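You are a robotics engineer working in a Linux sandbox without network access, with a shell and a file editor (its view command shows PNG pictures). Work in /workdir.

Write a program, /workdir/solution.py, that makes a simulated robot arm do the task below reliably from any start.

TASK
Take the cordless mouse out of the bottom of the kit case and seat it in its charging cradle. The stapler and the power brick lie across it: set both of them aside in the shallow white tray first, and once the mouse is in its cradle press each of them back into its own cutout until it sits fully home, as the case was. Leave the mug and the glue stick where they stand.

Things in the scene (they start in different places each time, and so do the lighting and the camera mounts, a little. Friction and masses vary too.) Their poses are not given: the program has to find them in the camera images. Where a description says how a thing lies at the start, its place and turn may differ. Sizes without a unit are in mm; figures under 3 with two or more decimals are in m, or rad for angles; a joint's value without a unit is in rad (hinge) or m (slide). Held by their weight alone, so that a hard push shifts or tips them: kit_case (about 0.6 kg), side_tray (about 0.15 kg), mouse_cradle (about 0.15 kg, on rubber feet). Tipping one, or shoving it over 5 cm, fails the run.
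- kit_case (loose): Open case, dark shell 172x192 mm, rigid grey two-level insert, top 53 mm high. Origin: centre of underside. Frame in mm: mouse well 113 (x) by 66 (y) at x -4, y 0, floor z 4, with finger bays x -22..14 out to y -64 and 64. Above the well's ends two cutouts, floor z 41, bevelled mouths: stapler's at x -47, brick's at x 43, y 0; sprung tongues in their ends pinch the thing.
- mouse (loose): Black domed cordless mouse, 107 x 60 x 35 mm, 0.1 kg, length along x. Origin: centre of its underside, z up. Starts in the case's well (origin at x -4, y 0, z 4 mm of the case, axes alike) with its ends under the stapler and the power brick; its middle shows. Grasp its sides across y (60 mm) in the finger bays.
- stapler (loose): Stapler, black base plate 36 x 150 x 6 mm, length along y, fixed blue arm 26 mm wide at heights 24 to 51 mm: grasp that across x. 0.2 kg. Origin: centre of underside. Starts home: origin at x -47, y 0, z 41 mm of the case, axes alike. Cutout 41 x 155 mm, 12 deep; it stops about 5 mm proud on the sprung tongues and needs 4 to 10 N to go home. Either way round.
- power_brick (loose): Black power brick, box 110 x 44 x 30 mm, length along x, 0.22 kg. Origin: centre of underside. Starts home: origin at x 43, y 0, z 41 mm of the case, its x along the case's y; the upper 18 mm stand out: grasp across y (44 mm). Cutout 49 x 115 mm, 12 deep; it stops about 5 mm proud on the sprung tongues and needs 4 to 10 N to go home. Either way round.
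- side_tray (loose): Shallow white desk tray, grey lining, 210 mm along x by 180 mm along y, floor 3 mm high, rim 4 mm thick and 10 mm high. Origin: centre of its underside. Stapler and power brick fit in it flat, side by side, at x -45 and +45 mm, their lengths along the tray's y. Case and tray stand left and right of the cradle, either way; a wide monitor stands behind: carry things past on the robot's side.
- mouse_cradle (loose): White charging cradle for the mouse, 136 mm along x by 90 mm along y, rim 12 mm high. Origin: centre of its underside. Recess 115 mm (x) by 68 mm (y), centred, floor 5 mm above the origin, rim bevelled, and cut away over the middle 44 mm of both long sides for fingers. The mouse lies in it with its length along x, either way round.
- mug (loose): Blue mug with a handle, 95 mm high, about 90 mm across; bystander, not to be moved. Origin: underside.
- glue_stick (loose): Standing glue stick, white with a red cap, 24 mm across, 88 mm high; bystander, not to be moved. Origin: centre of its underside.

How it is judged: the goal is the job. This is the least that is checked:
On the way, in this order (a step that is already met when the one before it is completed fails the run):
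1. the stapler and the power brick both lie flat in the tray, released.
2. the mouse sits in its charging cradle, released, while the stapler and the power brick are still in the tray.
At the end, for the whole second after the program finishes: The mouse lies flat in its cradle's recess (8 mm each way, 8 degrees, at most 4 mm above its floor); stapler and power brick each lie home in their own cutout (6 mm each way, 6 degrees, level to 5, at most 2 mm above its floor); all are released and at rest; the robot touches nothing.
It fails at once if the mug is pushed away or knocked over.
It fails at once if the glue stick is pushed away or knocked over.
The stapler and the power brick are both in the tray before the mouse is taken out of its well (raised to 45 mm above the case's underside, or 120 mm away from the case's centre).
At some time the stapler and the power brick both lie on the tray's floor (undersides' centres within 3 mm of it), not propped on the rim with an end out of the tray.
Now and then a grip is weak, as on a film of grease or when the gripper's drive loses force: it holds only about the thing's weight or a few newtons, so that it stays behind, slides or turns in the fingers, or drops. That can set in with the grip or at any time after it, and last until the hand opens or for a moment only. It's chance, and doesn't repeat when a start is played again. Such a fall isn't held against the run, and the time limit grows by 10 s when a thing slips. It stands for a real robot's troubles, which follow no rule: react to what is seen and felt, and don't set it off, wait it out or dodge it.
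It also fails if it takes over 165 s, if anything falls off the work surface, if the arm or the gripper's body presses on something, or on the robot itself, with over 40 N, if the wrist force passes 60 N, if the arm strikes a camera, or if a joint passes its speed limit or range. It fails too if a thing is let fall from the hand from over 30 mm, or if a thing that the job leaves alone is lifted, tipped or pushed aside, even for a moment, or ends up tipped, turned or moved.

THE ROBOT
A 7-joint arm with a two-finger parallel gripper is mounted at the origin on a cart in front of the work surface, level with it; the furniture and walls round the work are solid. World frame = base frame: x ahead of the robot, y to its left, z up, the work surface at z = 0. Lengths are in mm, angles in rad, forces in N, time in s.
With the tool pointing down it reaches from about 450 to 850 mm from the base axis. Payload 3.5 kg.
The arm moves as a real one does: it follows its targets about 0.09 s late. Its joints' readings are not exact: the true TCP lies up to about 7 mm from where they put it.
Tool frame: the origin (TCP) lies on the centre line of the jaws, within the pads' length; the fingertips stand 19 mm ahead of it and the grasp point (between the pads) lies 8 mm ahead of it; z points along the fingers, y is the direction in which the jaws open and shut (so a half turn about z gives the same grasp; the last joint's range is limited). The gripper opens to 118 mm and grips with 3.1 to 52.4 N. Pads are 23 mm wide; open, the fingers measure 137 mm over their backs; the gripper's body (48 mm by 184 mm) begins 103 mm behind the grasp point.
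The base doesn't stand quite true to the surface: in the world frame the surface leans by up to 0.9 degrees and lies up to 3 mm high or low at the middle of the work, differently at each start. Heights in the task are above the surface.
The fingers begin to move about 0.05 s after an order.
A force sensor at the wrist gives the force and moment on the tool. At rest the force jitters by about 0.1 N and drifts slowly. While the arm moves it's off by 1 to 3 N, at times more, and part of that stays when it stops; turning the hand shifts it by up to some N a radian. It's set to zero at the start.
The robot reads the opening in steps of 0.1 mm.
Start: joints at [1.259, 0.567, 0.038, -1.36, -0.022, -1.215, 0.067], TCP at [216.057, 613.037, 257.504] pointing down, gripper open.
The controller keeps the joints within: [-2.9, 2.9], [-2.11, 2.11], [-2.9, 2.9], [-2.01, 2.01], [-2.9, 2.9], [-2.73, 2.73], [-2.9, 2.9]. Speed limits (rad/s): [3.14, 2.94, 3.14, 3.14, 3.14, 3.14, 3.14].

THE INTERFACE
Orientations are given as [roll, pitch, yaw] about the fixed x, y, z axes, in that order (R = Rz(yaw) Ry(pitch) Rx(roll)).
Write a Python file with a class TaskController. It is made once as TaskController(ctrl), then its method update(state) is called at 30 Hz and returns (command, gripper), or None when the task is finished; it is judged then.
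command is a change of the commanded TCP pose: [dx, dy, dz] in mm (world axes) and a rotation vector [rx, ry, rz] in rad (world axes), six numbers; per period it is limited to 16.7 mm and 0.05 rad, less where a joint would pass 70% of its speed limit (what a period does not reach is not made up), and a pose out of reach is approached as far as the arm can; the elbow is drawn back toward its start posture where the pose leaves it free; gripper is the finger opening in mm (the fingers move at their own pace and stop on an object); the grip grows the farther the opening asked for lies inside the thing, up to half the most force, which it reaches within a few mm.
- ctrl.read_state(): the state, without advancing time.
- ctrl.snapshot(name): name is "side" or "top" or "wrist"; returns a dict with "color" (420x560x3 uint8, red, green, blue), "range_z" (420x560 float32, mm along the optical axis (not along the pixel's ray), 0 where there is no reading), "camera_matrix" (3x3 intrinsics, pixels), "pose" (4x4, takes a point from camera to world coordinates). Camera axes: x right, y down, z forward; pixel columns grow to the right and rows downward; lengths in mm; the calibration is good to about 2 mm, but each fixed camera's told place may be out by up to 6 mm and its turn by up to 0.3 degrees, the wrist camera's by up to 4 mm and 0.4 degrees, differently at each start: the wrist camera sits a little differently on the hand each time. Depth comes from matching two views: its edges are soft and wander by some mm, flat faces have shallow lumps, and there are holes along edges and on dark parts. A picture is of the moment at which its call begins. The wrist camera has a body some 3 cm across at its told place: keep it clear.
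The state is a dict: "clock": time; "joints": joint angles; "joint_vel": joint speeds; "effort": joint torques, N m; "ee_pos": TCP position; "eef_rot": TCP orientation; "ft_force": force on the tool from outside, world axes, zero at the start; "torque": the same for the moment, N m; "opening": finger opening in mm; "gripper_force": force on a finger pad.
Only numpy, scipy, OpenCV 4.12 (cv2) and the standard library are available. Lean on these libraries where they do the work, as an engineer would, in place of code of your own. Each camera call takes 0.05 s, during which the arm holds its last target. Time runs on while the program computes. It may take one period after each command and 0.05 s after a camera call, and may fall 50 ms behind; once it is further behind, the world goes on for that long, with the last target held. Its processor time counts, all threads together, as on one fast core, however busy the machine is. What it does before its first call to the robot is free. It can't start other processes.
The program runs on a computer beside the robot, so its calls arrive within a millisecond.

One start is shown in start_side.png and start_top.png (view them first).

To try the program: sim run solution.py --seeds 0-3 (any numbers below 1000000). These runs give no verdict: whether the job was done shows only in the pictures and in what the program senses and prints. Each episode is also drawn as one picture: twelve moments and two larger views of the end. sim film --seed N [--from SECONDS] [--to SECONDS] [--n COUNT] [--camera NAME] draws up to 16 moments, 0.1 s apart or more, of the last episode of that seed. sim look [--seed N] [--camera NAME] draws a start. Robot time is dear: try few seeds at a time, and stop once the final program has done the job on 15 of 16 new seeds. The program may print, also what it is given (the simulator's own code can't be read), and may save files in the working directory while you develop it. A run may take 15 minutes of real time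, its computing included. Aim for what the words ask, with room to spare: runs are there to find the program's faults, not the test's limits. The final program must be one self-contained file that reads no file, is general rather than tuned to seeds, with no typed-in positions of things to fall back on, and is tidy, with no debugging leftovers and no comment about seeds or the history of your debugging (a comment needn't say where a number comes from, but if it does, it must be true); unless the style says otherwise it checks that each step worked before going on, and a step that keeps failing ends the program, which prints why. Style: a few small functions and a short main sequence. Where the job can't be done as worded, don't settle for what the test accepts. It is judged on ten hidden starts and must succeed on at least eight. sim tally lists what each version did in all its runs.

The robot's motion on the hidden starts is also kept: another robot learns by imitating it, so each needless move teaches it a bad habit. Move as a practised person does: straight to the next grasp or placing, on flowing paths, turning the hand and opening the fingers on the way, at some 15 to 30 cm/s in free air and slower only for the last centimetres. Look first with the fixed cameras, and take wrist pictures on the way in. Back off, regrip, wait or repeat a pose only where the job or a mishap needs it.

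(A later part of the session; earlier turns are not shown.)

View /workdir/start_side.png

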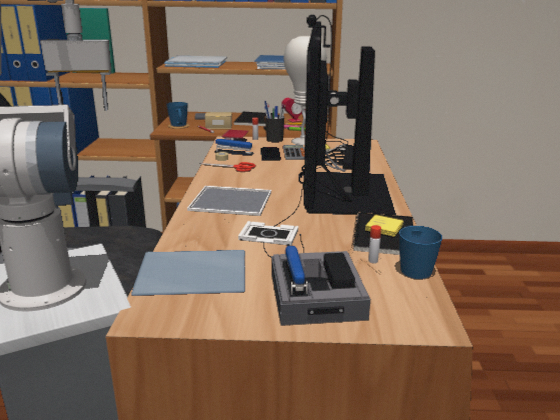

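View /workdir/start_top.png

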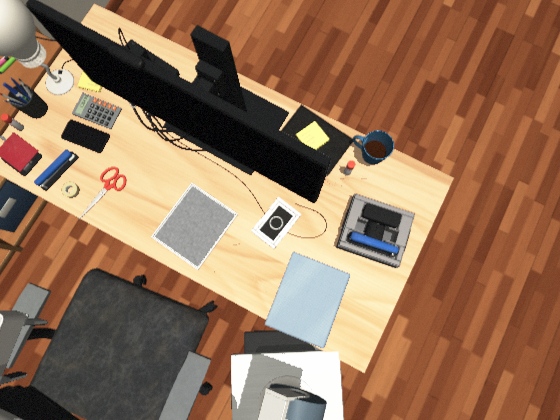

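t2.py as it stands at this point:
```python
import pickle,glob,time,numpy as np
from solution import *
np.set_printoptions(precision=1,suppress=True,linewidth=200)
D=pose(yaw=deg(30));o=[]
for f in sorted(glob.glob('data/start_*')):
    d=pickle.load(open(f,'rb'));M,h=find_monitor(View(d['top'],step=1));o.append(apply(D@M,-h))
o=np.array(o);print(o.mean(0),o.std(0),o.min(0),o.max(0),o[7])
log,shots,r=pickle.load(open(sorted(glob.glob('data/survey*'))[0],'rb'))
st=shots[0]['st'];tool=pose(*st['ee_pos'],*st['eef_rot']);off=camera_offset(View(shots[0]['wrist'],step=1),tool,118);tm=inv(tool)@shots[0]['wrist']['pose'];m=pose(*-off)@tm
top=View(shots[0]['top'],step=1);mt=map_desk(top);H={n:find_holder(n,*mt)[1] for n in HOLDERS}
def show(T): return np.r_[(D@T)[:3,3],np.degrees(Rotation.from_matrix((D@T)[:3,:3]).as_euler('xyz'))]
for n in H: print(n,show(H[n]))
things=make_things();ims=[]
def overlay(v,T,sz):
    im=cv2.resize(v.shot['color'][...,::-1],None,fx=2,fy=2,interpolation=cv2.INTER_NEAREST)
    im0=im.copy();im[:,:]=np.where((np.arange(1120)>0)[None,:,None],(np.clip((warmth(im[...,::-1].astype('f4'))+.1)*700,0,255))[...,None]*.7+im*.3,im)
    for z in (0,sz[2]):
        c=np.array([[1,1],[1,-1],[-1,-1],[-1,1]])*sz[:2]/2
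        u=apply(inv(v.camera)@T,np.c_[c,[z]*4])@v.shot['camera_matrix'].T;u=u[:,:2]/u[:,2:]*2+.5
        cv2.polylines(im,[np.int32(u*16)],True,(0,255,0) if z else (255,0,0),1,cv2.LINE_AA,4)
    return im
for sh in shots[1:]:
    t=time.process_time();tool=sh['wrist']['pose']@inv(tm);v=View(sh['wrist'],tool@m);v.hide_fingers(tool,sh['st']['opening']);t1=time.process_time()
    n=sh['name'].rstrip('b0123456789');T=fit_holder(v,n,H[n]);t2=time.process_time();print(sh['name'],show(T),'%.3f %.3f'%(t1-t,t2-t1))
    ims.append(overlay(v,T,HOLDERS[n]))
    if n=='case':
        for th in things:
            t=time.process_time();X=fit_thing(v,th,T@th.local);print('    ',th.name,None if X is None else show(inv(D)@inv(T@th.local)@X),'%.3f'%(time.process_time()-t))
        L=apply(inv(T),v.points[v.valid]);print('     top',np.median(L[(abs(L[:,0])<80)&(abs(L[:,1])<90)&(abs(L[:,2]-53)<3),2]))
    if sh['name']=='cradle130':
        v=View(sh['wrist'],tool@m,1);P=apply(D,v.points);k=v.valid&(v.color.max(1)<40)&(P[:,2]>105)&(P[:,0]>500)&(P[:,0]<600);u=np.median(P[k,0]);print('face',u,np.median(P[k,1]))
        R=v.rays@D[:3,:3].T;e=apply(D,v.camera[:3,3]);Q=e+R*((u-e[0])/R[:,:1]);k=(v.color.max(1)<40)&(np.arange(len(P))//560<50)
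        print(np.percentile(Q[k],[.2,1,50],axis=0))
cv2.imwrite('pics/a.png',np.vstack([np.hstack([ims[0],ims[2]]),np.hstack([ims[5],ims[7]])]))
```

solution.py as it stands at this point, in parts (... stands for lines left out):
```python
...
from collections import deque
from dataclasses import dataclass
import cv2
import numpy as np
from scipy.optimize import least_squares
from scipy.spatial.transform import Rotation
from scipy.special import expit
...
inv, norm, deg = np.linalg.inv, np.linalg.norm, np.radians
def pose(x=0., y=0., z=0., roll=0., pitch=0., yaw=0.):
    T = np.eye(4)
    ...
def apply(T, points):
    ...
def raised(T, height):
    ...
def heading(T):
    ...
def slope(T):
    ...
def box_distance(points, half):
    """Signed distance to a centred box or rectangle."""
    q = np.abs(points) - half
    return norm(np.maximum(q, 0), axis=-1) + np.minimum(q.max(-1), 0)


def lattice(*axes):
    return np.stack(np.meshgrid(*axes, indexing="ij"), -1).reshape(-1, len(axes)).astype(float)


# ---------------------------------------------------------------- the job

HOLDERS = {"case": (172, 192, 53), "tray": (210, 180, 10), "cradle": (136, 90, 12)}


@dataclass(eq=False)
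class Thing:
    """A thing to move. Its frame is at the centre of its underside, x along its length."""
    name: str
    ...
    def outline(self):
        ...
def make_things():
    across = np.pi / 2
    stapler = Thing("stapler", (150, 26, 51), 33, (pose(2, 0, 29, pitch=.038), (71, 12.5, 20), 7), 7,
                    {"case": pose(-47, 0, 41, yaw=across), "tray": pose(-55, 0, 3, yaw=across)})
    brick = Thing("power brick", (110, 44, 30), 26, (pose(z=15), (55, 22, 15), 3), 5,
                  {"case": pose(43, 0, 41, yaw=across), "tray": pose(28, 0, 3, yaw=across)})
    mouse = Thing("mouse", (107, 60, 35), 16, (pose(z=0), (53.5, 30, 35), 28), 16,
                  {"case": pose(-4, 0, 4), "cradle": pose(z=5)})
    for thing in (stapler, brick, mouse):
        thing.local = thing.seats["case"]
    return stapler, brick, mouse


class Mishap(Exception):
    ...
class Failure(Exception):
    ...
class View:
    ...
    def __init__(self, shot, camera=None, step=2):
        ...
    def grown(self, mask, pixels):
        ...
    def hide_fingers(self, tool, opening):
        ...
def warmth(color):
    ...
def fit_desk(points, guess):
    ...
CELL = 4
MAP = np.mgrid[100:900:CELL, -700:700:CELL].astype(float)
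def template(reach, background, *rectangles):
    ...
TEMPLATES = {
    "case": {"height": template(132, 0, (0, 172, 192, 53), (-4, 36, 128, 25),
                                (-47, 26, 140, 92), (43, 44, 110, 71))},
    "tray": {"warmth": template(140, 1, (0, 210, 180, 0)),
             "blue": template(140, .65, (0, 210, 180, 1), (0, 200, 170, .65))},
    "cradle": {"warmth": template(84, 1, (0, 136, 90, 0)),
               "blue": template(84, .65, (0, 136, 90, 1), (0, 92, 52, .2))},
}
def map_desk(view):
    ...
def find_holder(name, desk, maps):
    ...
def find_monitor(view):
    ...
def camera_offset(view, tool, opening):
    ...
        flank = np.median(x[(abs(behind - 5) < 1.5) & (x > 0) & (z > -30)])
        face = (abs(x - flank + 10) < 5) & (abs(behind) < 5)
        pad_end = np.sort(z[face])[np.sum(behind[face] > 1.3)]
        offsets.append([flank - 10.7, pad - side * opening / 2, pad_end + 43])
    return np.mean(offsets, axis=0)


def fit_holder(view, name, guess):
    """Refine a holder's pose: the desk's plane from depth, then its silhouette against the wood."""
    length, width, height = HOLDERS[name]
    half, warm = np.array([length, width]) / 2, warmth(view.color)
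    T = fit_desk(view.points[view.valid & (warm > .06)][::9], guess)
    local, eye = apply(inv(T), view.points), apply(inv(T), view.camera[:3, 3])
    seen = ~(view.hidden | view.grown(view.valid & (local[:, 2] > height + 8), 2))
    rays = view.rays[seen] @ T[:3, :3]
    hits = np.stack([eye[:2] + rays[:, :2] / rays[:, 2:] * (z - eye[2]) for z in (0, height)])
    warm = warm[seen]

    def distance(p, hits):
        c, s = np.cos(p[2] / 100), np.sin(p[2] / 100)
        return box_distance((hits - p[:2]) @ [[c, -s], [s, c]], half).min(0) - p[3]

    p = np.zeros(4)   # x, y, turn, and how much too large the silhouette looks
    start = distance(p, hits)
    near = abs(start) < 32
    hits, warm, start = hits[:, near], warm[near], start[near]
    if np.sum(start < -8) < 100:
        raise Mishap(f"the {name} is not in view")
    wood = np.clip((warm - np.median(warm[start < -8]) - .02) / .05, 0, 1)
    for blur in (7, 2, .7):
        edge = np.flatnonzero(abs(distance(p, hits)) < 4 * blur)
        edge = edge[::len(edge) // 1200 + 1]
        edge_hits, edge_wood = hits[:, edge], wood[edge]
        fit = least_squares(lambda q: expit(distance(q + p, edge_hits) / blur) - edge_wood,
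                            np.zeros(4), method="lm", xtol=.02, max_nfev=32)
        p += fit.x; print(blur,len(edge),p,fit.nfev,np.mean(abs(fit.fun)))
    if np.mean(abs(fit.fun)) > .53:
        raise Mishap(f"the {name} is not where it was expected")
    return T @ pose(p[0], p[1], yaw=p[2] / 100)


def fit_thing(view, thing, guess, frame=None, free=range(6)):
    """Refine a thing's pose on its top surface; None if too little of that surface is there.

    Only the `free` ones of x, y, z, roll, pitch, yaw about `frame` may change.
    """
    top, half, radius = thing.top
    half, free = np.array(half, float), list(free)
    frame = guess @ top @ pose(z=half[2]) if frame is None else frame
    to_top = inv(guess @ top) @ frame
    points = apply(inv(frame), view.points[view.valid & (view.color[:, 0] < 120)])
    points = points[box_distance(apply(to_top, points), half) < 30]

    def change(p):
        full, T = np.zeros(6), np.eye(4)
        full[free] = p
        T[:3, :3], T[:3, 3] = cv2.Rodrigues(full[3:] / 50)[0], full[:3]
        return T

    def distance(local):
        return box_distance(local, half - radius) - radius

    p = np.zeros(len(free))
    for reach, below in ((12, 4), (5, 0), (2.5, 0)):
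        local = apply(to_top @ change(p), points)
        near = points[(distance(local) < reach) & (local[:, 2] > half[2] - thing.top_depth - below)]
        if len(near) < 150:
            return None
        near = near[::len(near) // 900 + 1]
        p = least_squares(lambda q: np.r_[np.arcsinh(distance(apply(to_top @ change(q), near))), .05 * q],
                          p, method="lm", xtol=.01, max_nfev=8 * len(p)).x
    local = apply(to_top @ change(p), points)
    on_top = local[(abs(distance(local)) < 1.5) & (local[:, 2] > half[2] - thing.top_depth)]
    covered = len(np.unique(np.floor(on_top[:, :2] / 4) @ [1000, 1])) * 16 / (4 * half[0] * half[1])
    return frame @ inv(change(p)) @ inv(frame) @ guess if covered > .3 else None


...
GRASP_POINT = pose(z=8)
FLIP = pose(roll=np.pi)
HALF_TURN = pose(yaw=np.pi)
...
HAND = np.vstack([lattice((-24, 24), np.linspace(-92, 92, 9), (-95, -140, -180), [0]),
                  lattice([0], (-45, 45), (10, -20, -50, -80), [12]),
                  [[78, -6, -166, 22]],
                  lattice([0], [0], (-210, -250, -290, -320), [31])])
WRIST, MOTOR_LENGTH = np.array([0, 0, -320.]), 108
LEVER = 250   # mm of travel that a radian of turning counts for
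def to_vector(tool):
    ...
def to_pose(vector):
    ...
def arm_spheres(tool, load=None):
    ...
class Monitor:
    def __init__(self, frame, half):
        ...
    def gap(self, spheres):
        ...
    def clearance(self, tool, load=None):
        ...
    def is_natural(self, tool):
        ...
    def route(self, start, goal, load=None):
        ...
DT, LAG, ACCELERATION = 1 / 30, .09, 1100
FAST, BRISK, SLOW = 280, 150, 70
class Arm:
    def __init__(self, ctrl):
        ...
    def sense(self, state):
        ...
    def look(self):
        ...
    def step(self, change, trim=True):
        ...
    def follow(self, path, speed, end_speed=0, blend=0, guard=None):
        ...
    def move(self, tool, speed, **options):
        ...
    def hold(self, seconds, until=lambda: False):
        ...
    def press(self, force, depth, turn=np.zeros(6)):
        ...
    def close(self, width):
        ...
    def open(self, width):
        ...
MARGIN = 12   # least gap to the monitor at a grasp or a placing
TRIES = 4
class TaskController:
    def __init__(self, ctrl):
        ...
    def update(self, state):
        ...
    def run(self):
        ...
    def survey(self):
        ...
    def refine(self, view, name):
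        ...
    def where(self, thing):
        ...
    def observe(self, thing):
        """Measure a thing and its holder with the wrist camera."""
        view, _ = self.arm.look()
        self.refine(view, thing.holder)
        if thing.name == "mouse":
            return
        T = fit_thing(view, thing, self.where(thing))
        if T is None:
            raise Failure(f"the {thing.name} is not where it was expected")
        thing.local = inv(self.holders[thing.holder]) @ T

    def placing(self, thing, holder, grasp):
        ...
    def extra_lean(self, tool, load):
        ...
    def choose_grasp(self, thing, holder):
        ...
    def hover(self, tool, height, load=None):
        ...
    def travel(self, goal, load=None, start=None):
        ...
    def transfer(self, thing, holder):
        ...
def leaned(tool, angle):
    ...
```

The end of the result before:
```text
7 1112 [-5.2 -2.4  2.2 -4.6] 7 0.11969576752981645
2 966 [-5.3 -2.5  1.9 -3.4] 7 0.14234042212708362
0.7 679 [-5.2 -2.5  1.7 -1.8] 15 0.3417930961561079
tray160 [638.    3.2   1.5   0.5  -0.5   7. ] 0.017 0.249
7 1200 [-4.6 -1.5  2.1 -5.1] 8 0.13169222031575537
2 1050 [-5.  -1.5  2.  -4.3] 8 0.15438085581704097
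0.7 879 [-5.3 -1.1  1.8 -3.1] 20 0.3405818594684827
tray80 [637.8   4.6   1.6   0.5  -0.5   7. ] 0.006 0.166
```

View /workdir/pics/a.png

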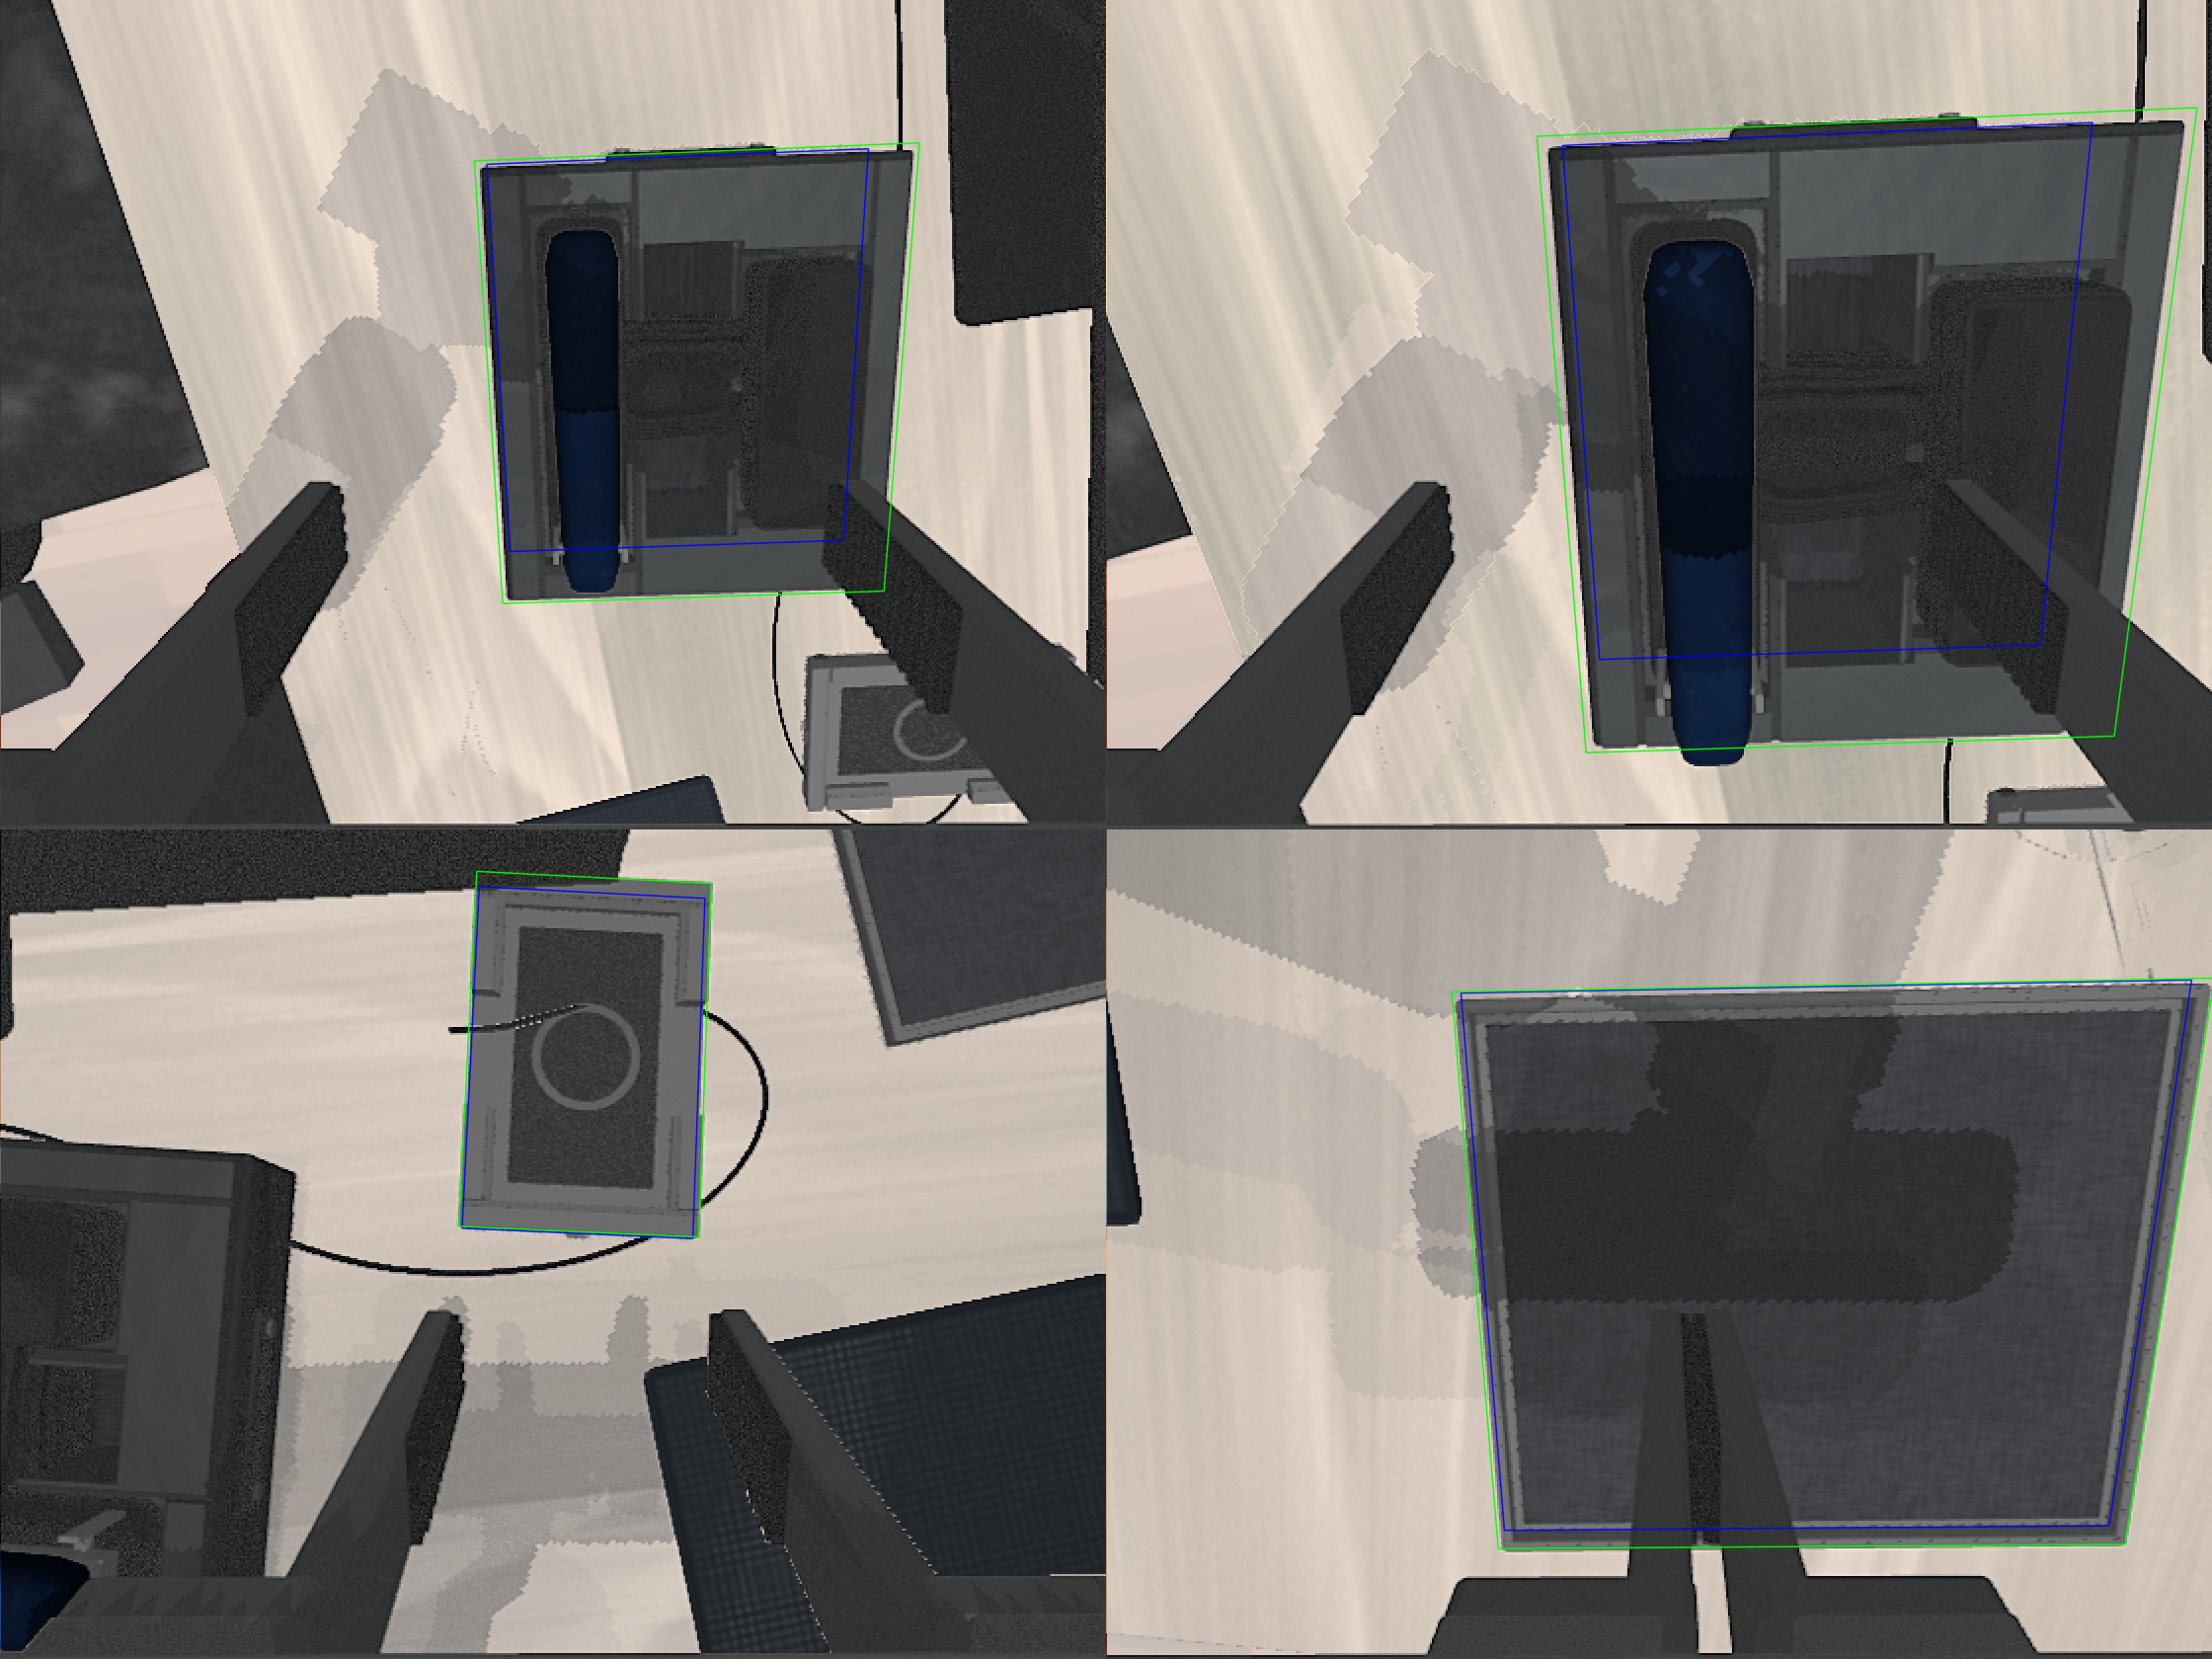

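```bash
cd /workdir; cat > t3.py <<'E'
import pickle,glob,time,numpy as np
from solution import *
from scipy.ndimage import map_coordinates
np.set_printoptions(precision=2,suppress=True,linewidth=200)
log,shots,r=pickle.load(open(sorted(glob.glob('data/survey*'))[0],'rb'))
st=shots[0]['st'];tool=pose(*st['ee_pos'],*st['eef_rot']);off=camera_offset(View(shots[0]['wrist'],step=1),tool,118);tm=inv(tool)@shots[0]['wrist']['pose'];m=pose(*-off)@tm
top=View(shots[0]['top'],step=1);mt=map_desk(top);H={n:find_holder(n,*mt)[1] for n in HOLDERS}
o=[]
for sh in shots[1:4]:
    tool=sh['wrist']['pose']@inv(tm);v=View(sh['wrist'],tool@m);v.hide_fingers(tool,sh['st']['opening']);T=fit_holder(v,'case',H['case'])
    X,Y=np.meshgrid(np.arange(-100,100,.3),np.arange(110,-110,-.3))
    u=apply(inv(v.camera)@T,np.stack([X,Y,0*X+53],-1))@v.shot['camera_matrix'].T;u=(u[...,:2]/u[...,2:]).astype('f4')
    im=cv2.remap(v.shot['color'][...,::-1],u,None,cv2.INTER_CUBIC);im=(255*(im/255)**.6).astype('u1')
    for x in (-86,-67.5,-26.5,-22,14,18.5,67.5,86): im[::6,int((x+100)/.3)]=(0,0,255)
    for y in (-96,-77.5,-64,-57.5,57.5,64,77.5,96): im[int((110-y)/.3),::6]=(0,0,255)
    o.append(im);print(apply(inv(T),v.camera[:3,3]))
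cv2.imwrite('pics/a.png',np.hstack(o))
E
python3 t3.py | grep '^\['; OMP_NUM_THREADS=1 python3 t2.py | grep -v '^[0-9]' | sed -n 5,10p
```

View /workdir/pics/a.png

```text
[-52.47  85.73 376.06]
[-52.18  83.78 316.15]
[-52.04  82.73 273.27]
case220 [427.8 424.7   7.5   0.8  -0.3  -9.7] 0.008 0.080
     stapler [-5.7 -2.4 -0.7 -2.8  0.1 -0.5] 0.052
     power brick [-3.1 -1.7  0.1 -0.1 -0.   0.5] 0.048
     mouse [-9.1 -1.7 -0.  -0.7  2.7 -1.5] 0.080
     top 52.922424071709784
case160 [427.5 425.5   7.4   0.8  -0.3  -9.5] 0.006 0.080
```

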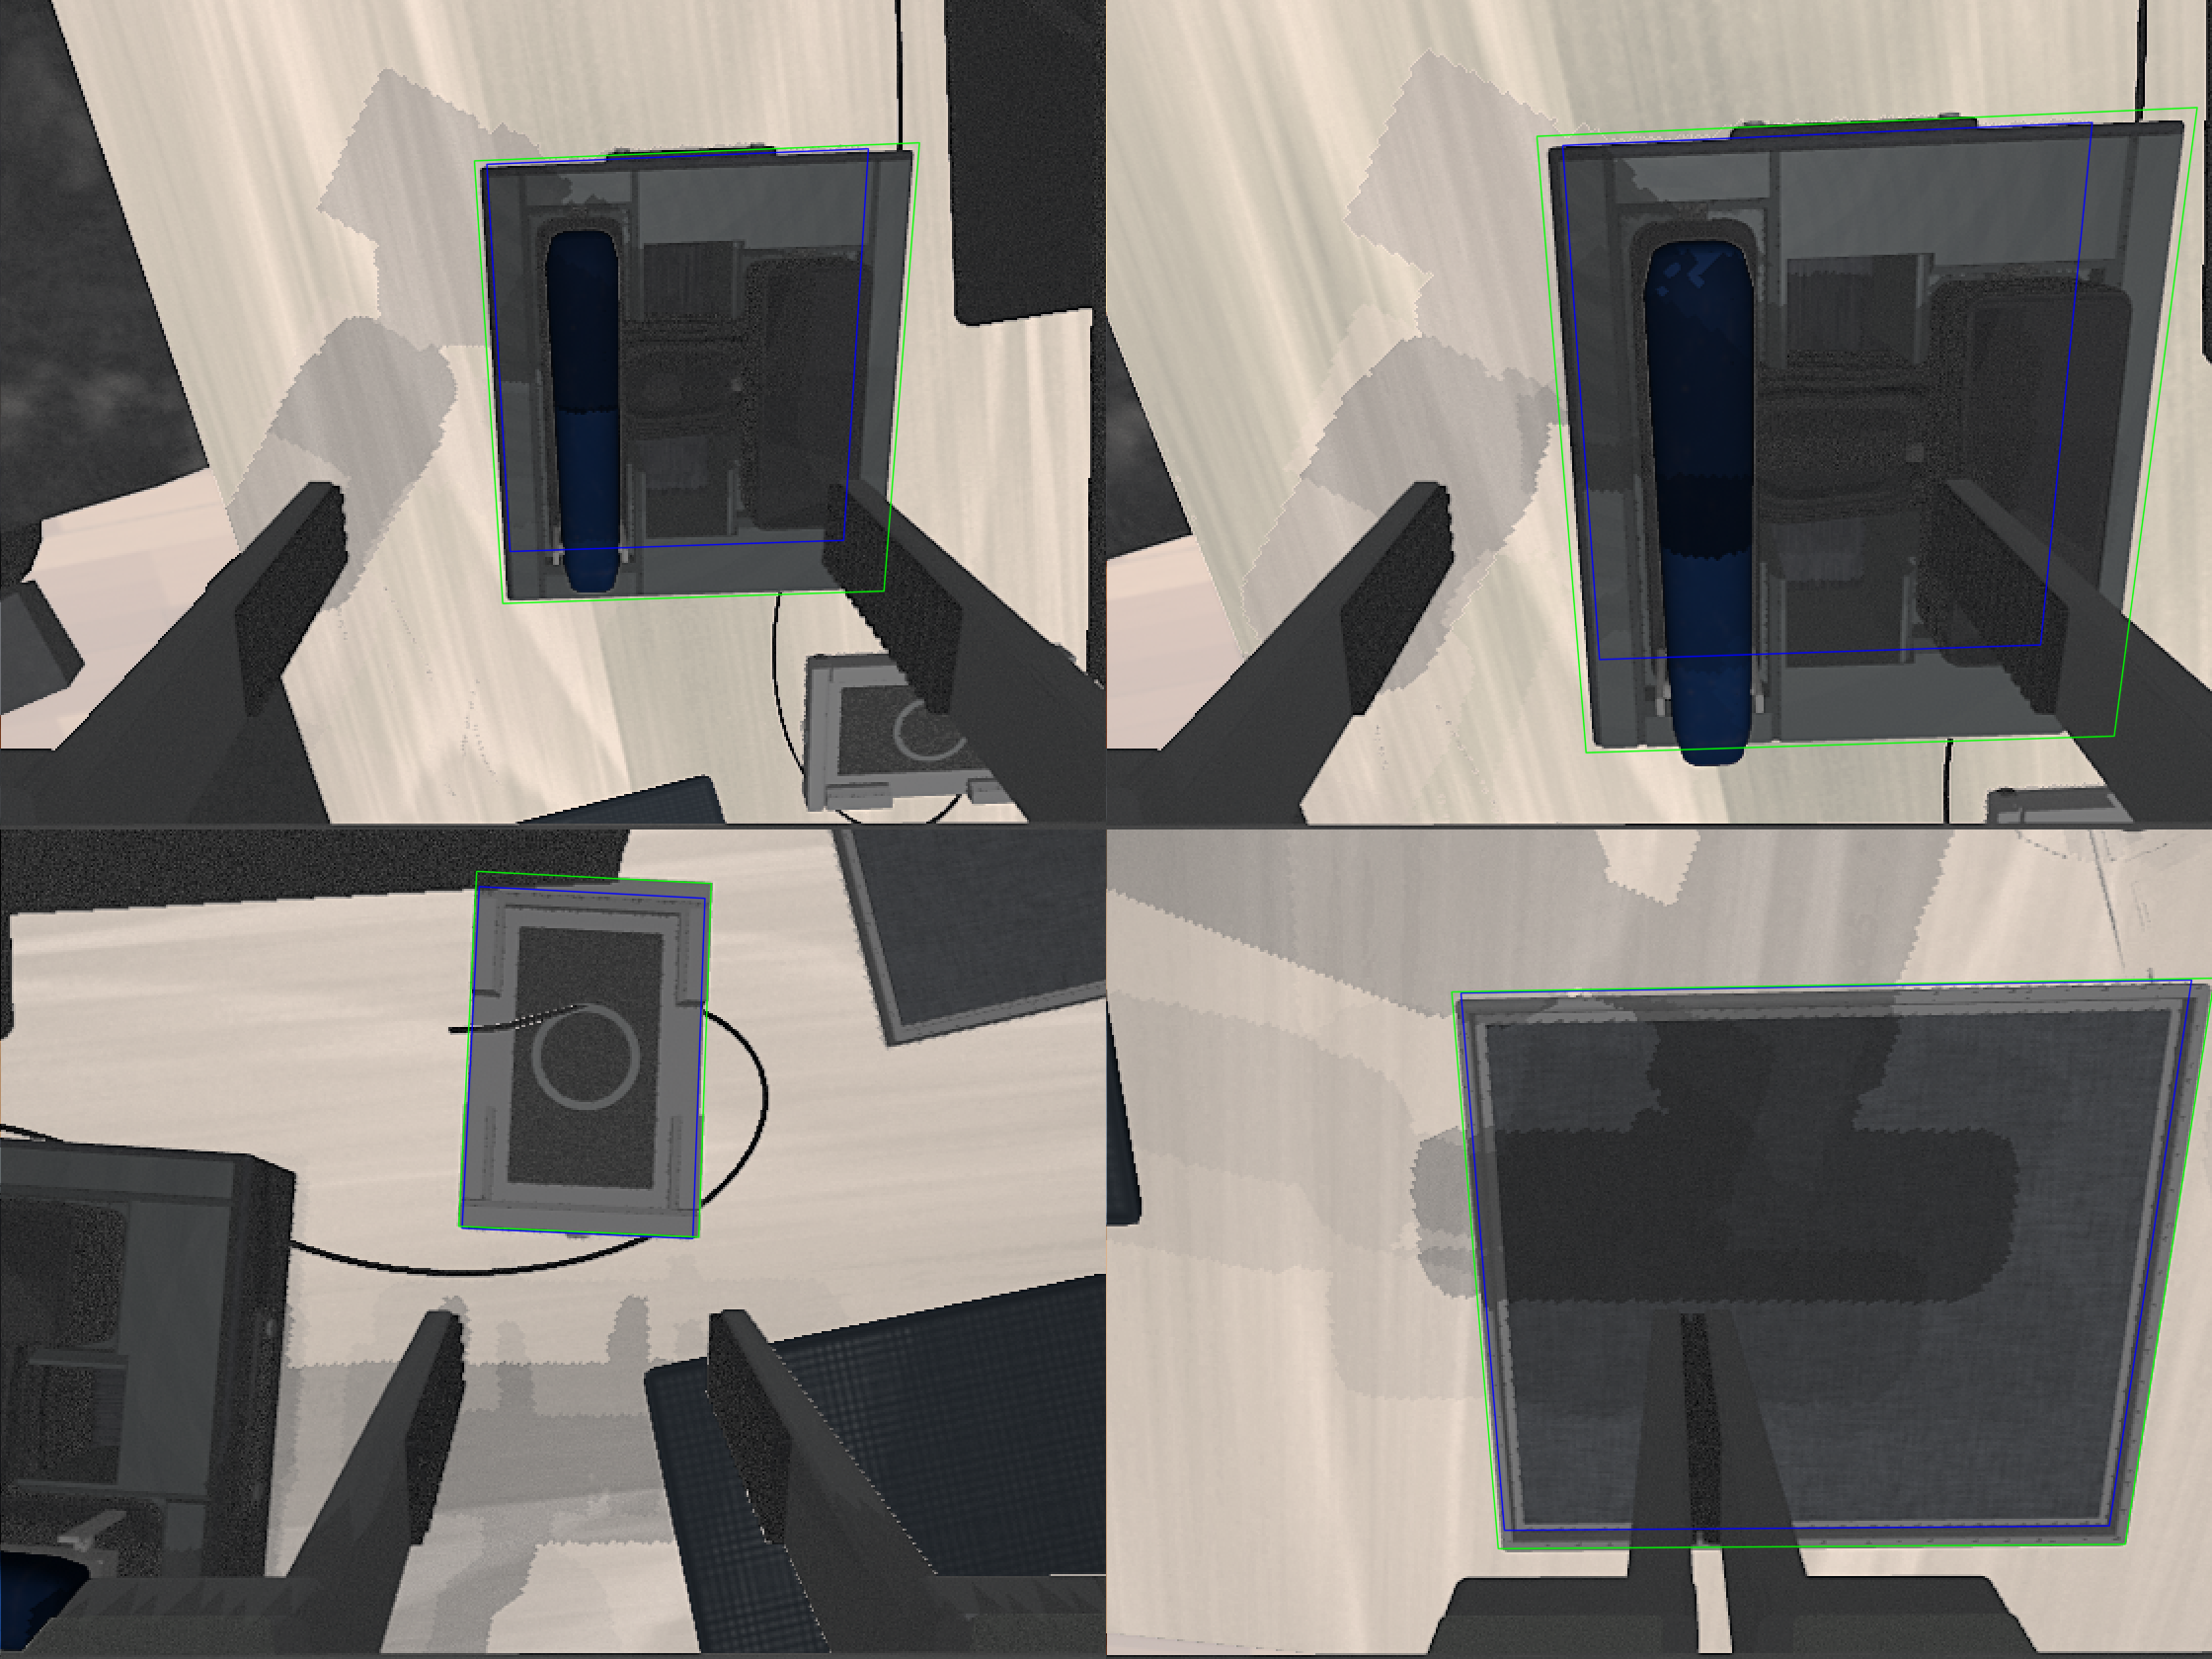

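```bash
cd /workdir; python3 t3.py >/dev/null
```

View /workdir/pics/a.png

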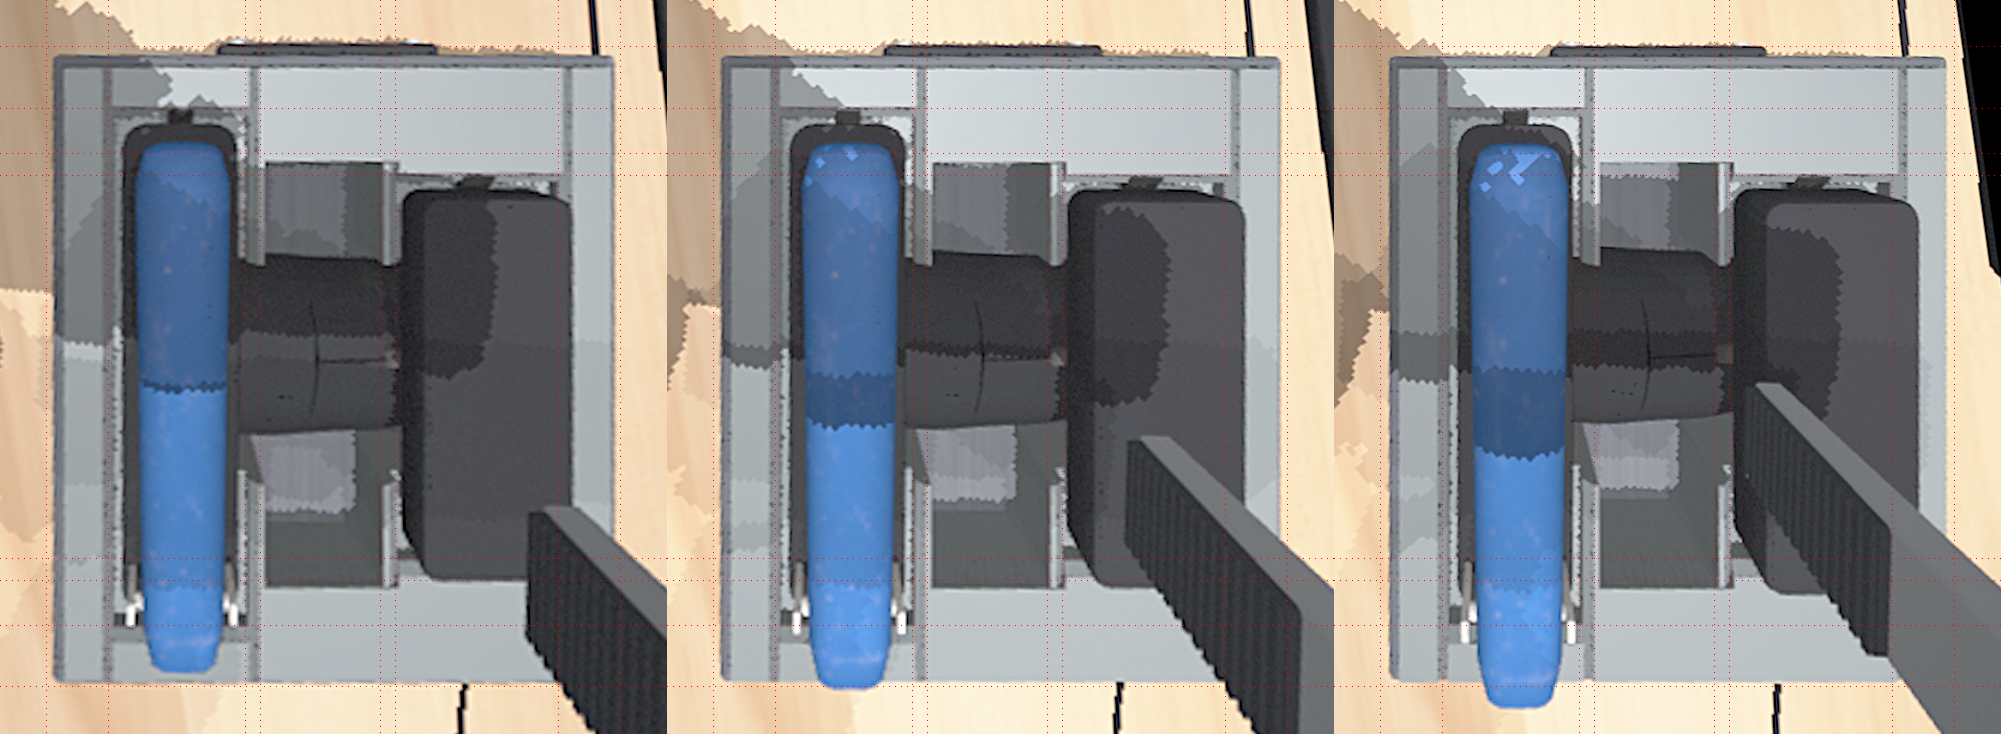

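```bash
cd /workdir; python3 - <<'E'
s=open('solution.py').read()
s=s.replace('''    q = np.abs(points) - half
    return norm(np.maximum(q, 0), axis=-1) + np.minimum(q.max(-1), 0)''','''    q = np.array([abs(points[..., axis]) - h for axis, h in enumerate(half)])
    return np.sqrt(np.sum(np.maximum(q, 0) ** 2, axis=0)) + np.minimum(q.max(0), 0)''')
s=s.replace('''HOLDERS = {"case": (172, 192, 53), "tray": (210, 180, 10), "cradle": (136, 90, 12)}''','''# The level rectangles (length, width, height) that make up each holder's silhouette.
HOLDERS = {"case": ((172, 192, 0), (172, 192, 43), (164, 184, 53)),
           "tray": ((210, 180, 0), (210, 180, 10)),
           "cradle": ((136, 90, 0), (136, 90, 12))}''')
a=s.index('def fit_holder');b=s.index('def fit_thing')
s=s[:a]+'''def fit_holder(view, name, guess):
    """Refine a holder's pose: the desk's plane from depth, then its silhouette against the wood."""
    levels, warm = np.array(HOLDERS[name], float), warmth(view.color)
    T = fit_desk(view.points[np.flatnonzero(view.valid & (warm > .06))[::15]], guess)
    to_local, eye = inv(T), apply(inv(T), view.camera[:3, 3])
    above = view.valid & (apply(to_local, view.points)[:, 2] > levels[-1, 2] + 8)
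    rays = view.rays @ T[:3, :3]
    rays = rays[:, :2] / rays[:, 2:]

    def distance(p, rays):
        c, s = np.cos(p[2] / 100), np.sin(p[2] / 100)
        turn = np.array([[c, -s], [s, c]])
        rays, origin = rays @ turn, (eye[:2] - p[:2]) @ turn
        return np.min([box_distance(origin + rays * (z - eye[2]), (length / 2, width / 2))
                       for length, width, z in levels], axis=0)

    p = np.zeros(3)
    start = distance(p, rays)
    near = (abs(start) < 30) & ~(view.hidden | view.grown(above, 2))
    rays, warm, start = rays[near], warm[near], start[near]
    if min(np.sum(start < -8), np.sum(start > 8)) < 100:
        raise Mishap(f"the {name} is not in view")
    grey, wood = np.median(warm[start < -8]), np.percentile(warm[start > 8], 65)
    wood = np.clip(3 * (warm - grey) / max(wood - grey, .05) - .8, 0, 1)
    for blur in (7, 2, .7):
        edge = np.flatnonzero(abs(distance(p, rays)) < 4 * blur)
        edge = edge[::len(edge) // 900 + 1]
        edge_rays, edge_wood = rays[edge], wood[edge]
        fit = least_squares(lambda q: expit(distance(p + q, edge_rays) / blur) - edge_wood,
                            np.zeros(3), method="lm", ftol=1e-3, max_nfev=6)
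        p += fit.x
    if np.mean(abs(fit.fun)) > .33:
        raise Mishap(f"the {name} is not where it was expected")
    return T @ pose(p[0], p[1], yaw=p[2] / 100)


'''+s[b:]
s=s.replace("pose(2, 0, 29, pitch=.038)","pose(-1, 0, 28.5, pitch=.04)")
s=s.replace('''near = near[::len(near) // 900 + 1]''','near = near[::len(near) // 600 + 1]').replace("xtol=.01, max_nfev=8 * len(p)","ftol=1e-3, max_nfev=8")
s=s.replace("fit_thing(view, thing, self.where(thing))","fit_thing(view, thing, self.where(thing), free=(0, 1, 2, 4, 5))")
open('solution.py','w').write(s)
s=open('t2.py').read()
s=s.replace("HOLDERS[n]))","HOLDERS[n][-1]))").replace("fit_thing(v,th,T@th.local)","fit_thing(v,th,T@th.local,free=(0,1,2,4,5))").replace("sz[:2]/2","np.array(sz[:2])/2")
open('t2.py','w').write(s)
E
OMP_NUM_THREADS=1 python3 t2.py
cat > tail.py <<'E'


# ---- development logging
import pickle as _pk, time as _tm, os as _os, traceback as _tb
np.set_printoptions(precision=1, suppress=True, linewidth=200)
_L = {'shots': [], 'log': [], 'fits': [], 'now': 0, 'cur': None}
def _six(T): return np.r_[T[:3, 3], np.degrees(Rotation.from_matrix(T[:3, :3]).as_euler('xyz'))]
def _say(*a): print('%.1f' % _L['now'], *a)
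_fh, _ft = fit_holder, fit_thing
def fit_holder(view, name, guess):
    T = _fh(view, name, guess); _L['fits'].append((len(_L['shots']) - 1, name, guess, T)); _L['h'] = (name, T)
    _L['msg'] = '%s d=%s' % (name, _six(inv(guess) @ T)[[0, 1, 2, 5]]); return T
def fit_thing(view, thing, guess, *a, **k):
    T = _ft(view, thing, guess, *a, **k); _L['fits'].append((len(_L['shots']) - 1, thing.name, guess, T))
    n, H = _L['h']; ref = guess if (a and a[0] is not None) or k.get('frame') is not None or n not in thing.seats else H @ thing.seats[n]
    _say('#%d' % (len(_L['shots']) - 1), _L.pop('msg', ''), thing.name, 'hand' if ref is guess else 'seat', None if T is None else _six(inv(ref) @ T)); return T
_look = Arm.look
def _lk(self):
    v, t = _look(self); _L['shots'].append(dict(shot=v.shot, camera=v.camera, tool=t, opening=self.opening, t=self.clock)); return v, t
Arm.look = _lk
_press = Arm.press
def _pr(self, *a, **k):
    p0, f0, t0 = self.tool[:3, 3].copy(), self.force.copy(), self.clock
    r = yield from _press(self, *a, **k)
    _say('press', a[:2], r, 'moved', self.tool[:3, :3].T @ (self.tool[:3, 3] - p0), 'F', self.tool[:3, :3].T @ (self.force - f0), '%.1fs' % (self.clock - t0), 'grip %.1f %.0f' % (self.opening, self.grip_force)); return r
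Arm.press = _pr
_TC = TaskController
class TaskController(_TC):
    def choose_grasp(self, thing, holder):
        r = super().choose_grasp(thing, holder); _say('GRASP', thing.name, '->', holder, _six(r[0] @ FLIP)[3:], r[1]); return r
    def update(self, st):
        _L['now'] = st['clock']
        try: r = super().update(st)
        except Exception: print(_tb.format_exc()); r = None
        if self.arm: _L['log'].append((st, self.arm.target.copy(), self.arm.finger_target, self.arm.grip_width))
        if r is None:
            _L['monitor'] = (self.monitor.frame, self.monitor.half); _L['holders'] = self.holders
            weak = [round(l[0]['clock'], 1) for l in _L['log'] if l[3] and l[0]['gripper_force'] < 15]
            t = np.array([l[0]['clock'] for l in _L['log']]); print('weak', weak[:1], weak[-1:], 'gaps', np.sort(np.diff(t))[::-1][:6] * 1000)
            f = f"data/run_{_tm.time_ns() // 1000 % 10**10}.pkl"; _pk.dump(_L, open(f, 'wb')); print(f)
        return r
E
cat > go.sh <<'E'
cat solution.py tail.py > dev.py; sim run dev.py --seeds $1 | tee -a runs.txt
E
sh go.sh 0
```

```text
[542.2 195.  114.1] [4.1 4.5 7.4] [532.8 186.6  99.4] [550.4 204.3 127.3] [545.2 189.7 116.1]
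case [427.7 427.1   0.1   1.   -0.3  -6. ]
tray [643.    6.3  -5.3   0.9  -0.5   6. ]
cradle [528.9 203.8  -2.9   1.   -0.3  -6. ]
case220 [428.8 422.6   7.5   0.8  -0.3  -9.7] 0.006 0.023
     stapler [-0.9  0.1 -0.2 -0.  -0.1 -0.1] 0.012
     power brick [-1.1 -0.5  0.1 -0.  -0.   0.4] 0.012
     mouse [11.3 -0.3 -1.5 -0.   5.5 -0.8] 0.017
     top 52.96091750322869
case160 [428.3 423.4   7.4   0.8  -0.3  -9.7] 0.005 0.027
     stapler [-0.7 -0.6 -0.2  0.   0.1  0.9] 0.016
     power brick [-1.3 -0.3  0.1 -0.  -0.1  0.1] 0.011
     mouse [-10.8  -0.2  -0.    0.    2.7   0.7] 0.018
     top 53.00510026673189
case118 [428.  423.9   7.4   0.8  -0.3  -9.6] 0.006 0.033
     stapler [-1.2 -1.  -0.2  0.   0.   0.9] 0.017
     power brick [-1.2 -0.6  0.1  0.  -0.1 -0. ] 0.011
     mouse [12.8 -0.4 -1.7 -0.1  5.5 -1.5] 0.013
     top 52.99158369465137
case160b [428.5 423.5   7.4   0.8  -0.3  -9.6] 0.005 0.023
     stapler [-1.   0.7 -0.2 -0.   0.  -1. ] 0.014
     power brick [-1.1 -0.1  0.1  0.  -0.  -0. ] 0.011
     mouse [12.9 -0.1 -1.9 -0.   6.  -0.4] 0.013
     top 52.969325444559075
cradle160 [530.3 198.    4.1   0.7  -0.3  -8.5] 0.006 0.018
cradle130 [527.2 200.4   1.4   1.    0.4  -8.9] 0.006 0.018
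face 546.3243638907481 276.57513355517636
[[546.3 193.  106.2]
 [546.3 194.9 109.3]
 [546.3 275.1 129.9]]
tray160 [638.1   2.6   1.5   0.5  -0.5   7.1] 0.006 0.021
tray80 [638.4   3.2   1.5   0.5  -0.5   7.3] 0.006 0.021
seed 0: ran (40.83 s, 0.19 s of it while the program computed)
  peaks (forces smoothed over 0.04 s; joint_speed as a share of its limit): {'wrist_N': 48.32, 'joint_speed': 0.25}
  printed:
    0.0 GRASP stapler -> tray [-0.  0.  0.] 26
    3.9 #0 case d=[-2.2 -2.5  7.8  1.1] stapler seat [-0.9 -1.4 -0.3  0.   0.2  0.9]
    7.3 #1 tray d=[ 0.7 -6.  -0.4 -1. ] stapler hand [-0.4 -0.  -0.1  0.  -0.  -0. ]
    8.2 press (3, np.float64(25.0)) True moved [-2.   0.9 11.7] F [ -2.5 -10.3 -49.4] 0.3s grip 23.4 26
    8.8 #2 tray d=[0.6 0.4 0.  0.1] stapler seat [-0.2  2.5 -0.3 -0.1  0.1 -1.3]
    8.8 GRASP power brick -> tray [-0.  0.  0.] 44
    11.2 #3 case d=[-0.2  0.3  0.5 -0. ] power brick seat [-1.1 -0.7 -0.1  0.  -0.  -0. ]
    14.8 #4 tray d=[ 0.1 -0.3  0.3 -0.2] power brick hand [ 0.4  0.  -0.1 -0.   0.1  0. ]
    15.7 press (3, np.float64(25.0)) True moved [-2.6 -3.1 12. ] F [ -0.2 -14.3 -49.7] 0.3s grip 43.8 26
    16.3 #5 tray d=[-0.1  0.2 -0.   0.3] power brick seat [ 1.1  0.9 -0.   0.  -0.  -0.2]
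    16.3 GRASP mouse -> cradle [-0.  0.  0.] 60
    23.5 press (3, np.float64(25.0)) True moved [-0.4  1.5 11.4] F [ -3.1  -1.  -43.8] 0.3s grip 58.0 26
    24.1 GRASP power brick -> case [-0.  0.  0.] 44
    25.8 #9 tray d=[-0.   0.1  0.  -0. ] power brick seat [ 0.8  1.6 -0.   0.   0.  -1. ]
    29.5 #10 case d=[ 0.1 -1.2  0.5  0.1] power brick hand [ 0.5  0.  -0.   0.  -0.  -0. ]
    31.0 press (18, np.float64(25.0)) True moved [-2.4 -3.7 18.7] F [  0.4  -7.4 -34.2] 1.0s grip 43.8 26
    31.5 #11 case d=[ 7.  -0.7 -0.   0.1] power brick seat [-0.7 -0.1  0.4  0.   0.   0.9]
    31.5 GRASP stapler -> case [-0.  0.  0.] 26
    33.8 #12 tray d=[-0.5 -0.3 -0.3 -0.2] stapler seat [-0.2  1.7 -0.3 -0.   0.  -0.9]
    37.3 #13 case d=[-0.9 -0.  -0.5 -0.1] stapler hand [ 0.3  0.  -0.1 -0.   0.   0. ]
    38.5 press (18, np.float64(25.0)) True moved [-1.  -1.9 16.2] F [ -0.5  -2.4 -23.9] 0.8s grip 23.4 26
    39.0 #14 case d=[ 0.3  0.5 -0.  -0.1] stapler seat [-1.7  0.8  1.7  0.  -1.4  1.4]
    done
    weak [] [] gaps [375.   83.4  83.4  83.4  83.4  83.4]
    data/run_8629476312.pkl
seed 0 drawn, picture: /workdir/pics/film_43_0.png
1 run
```

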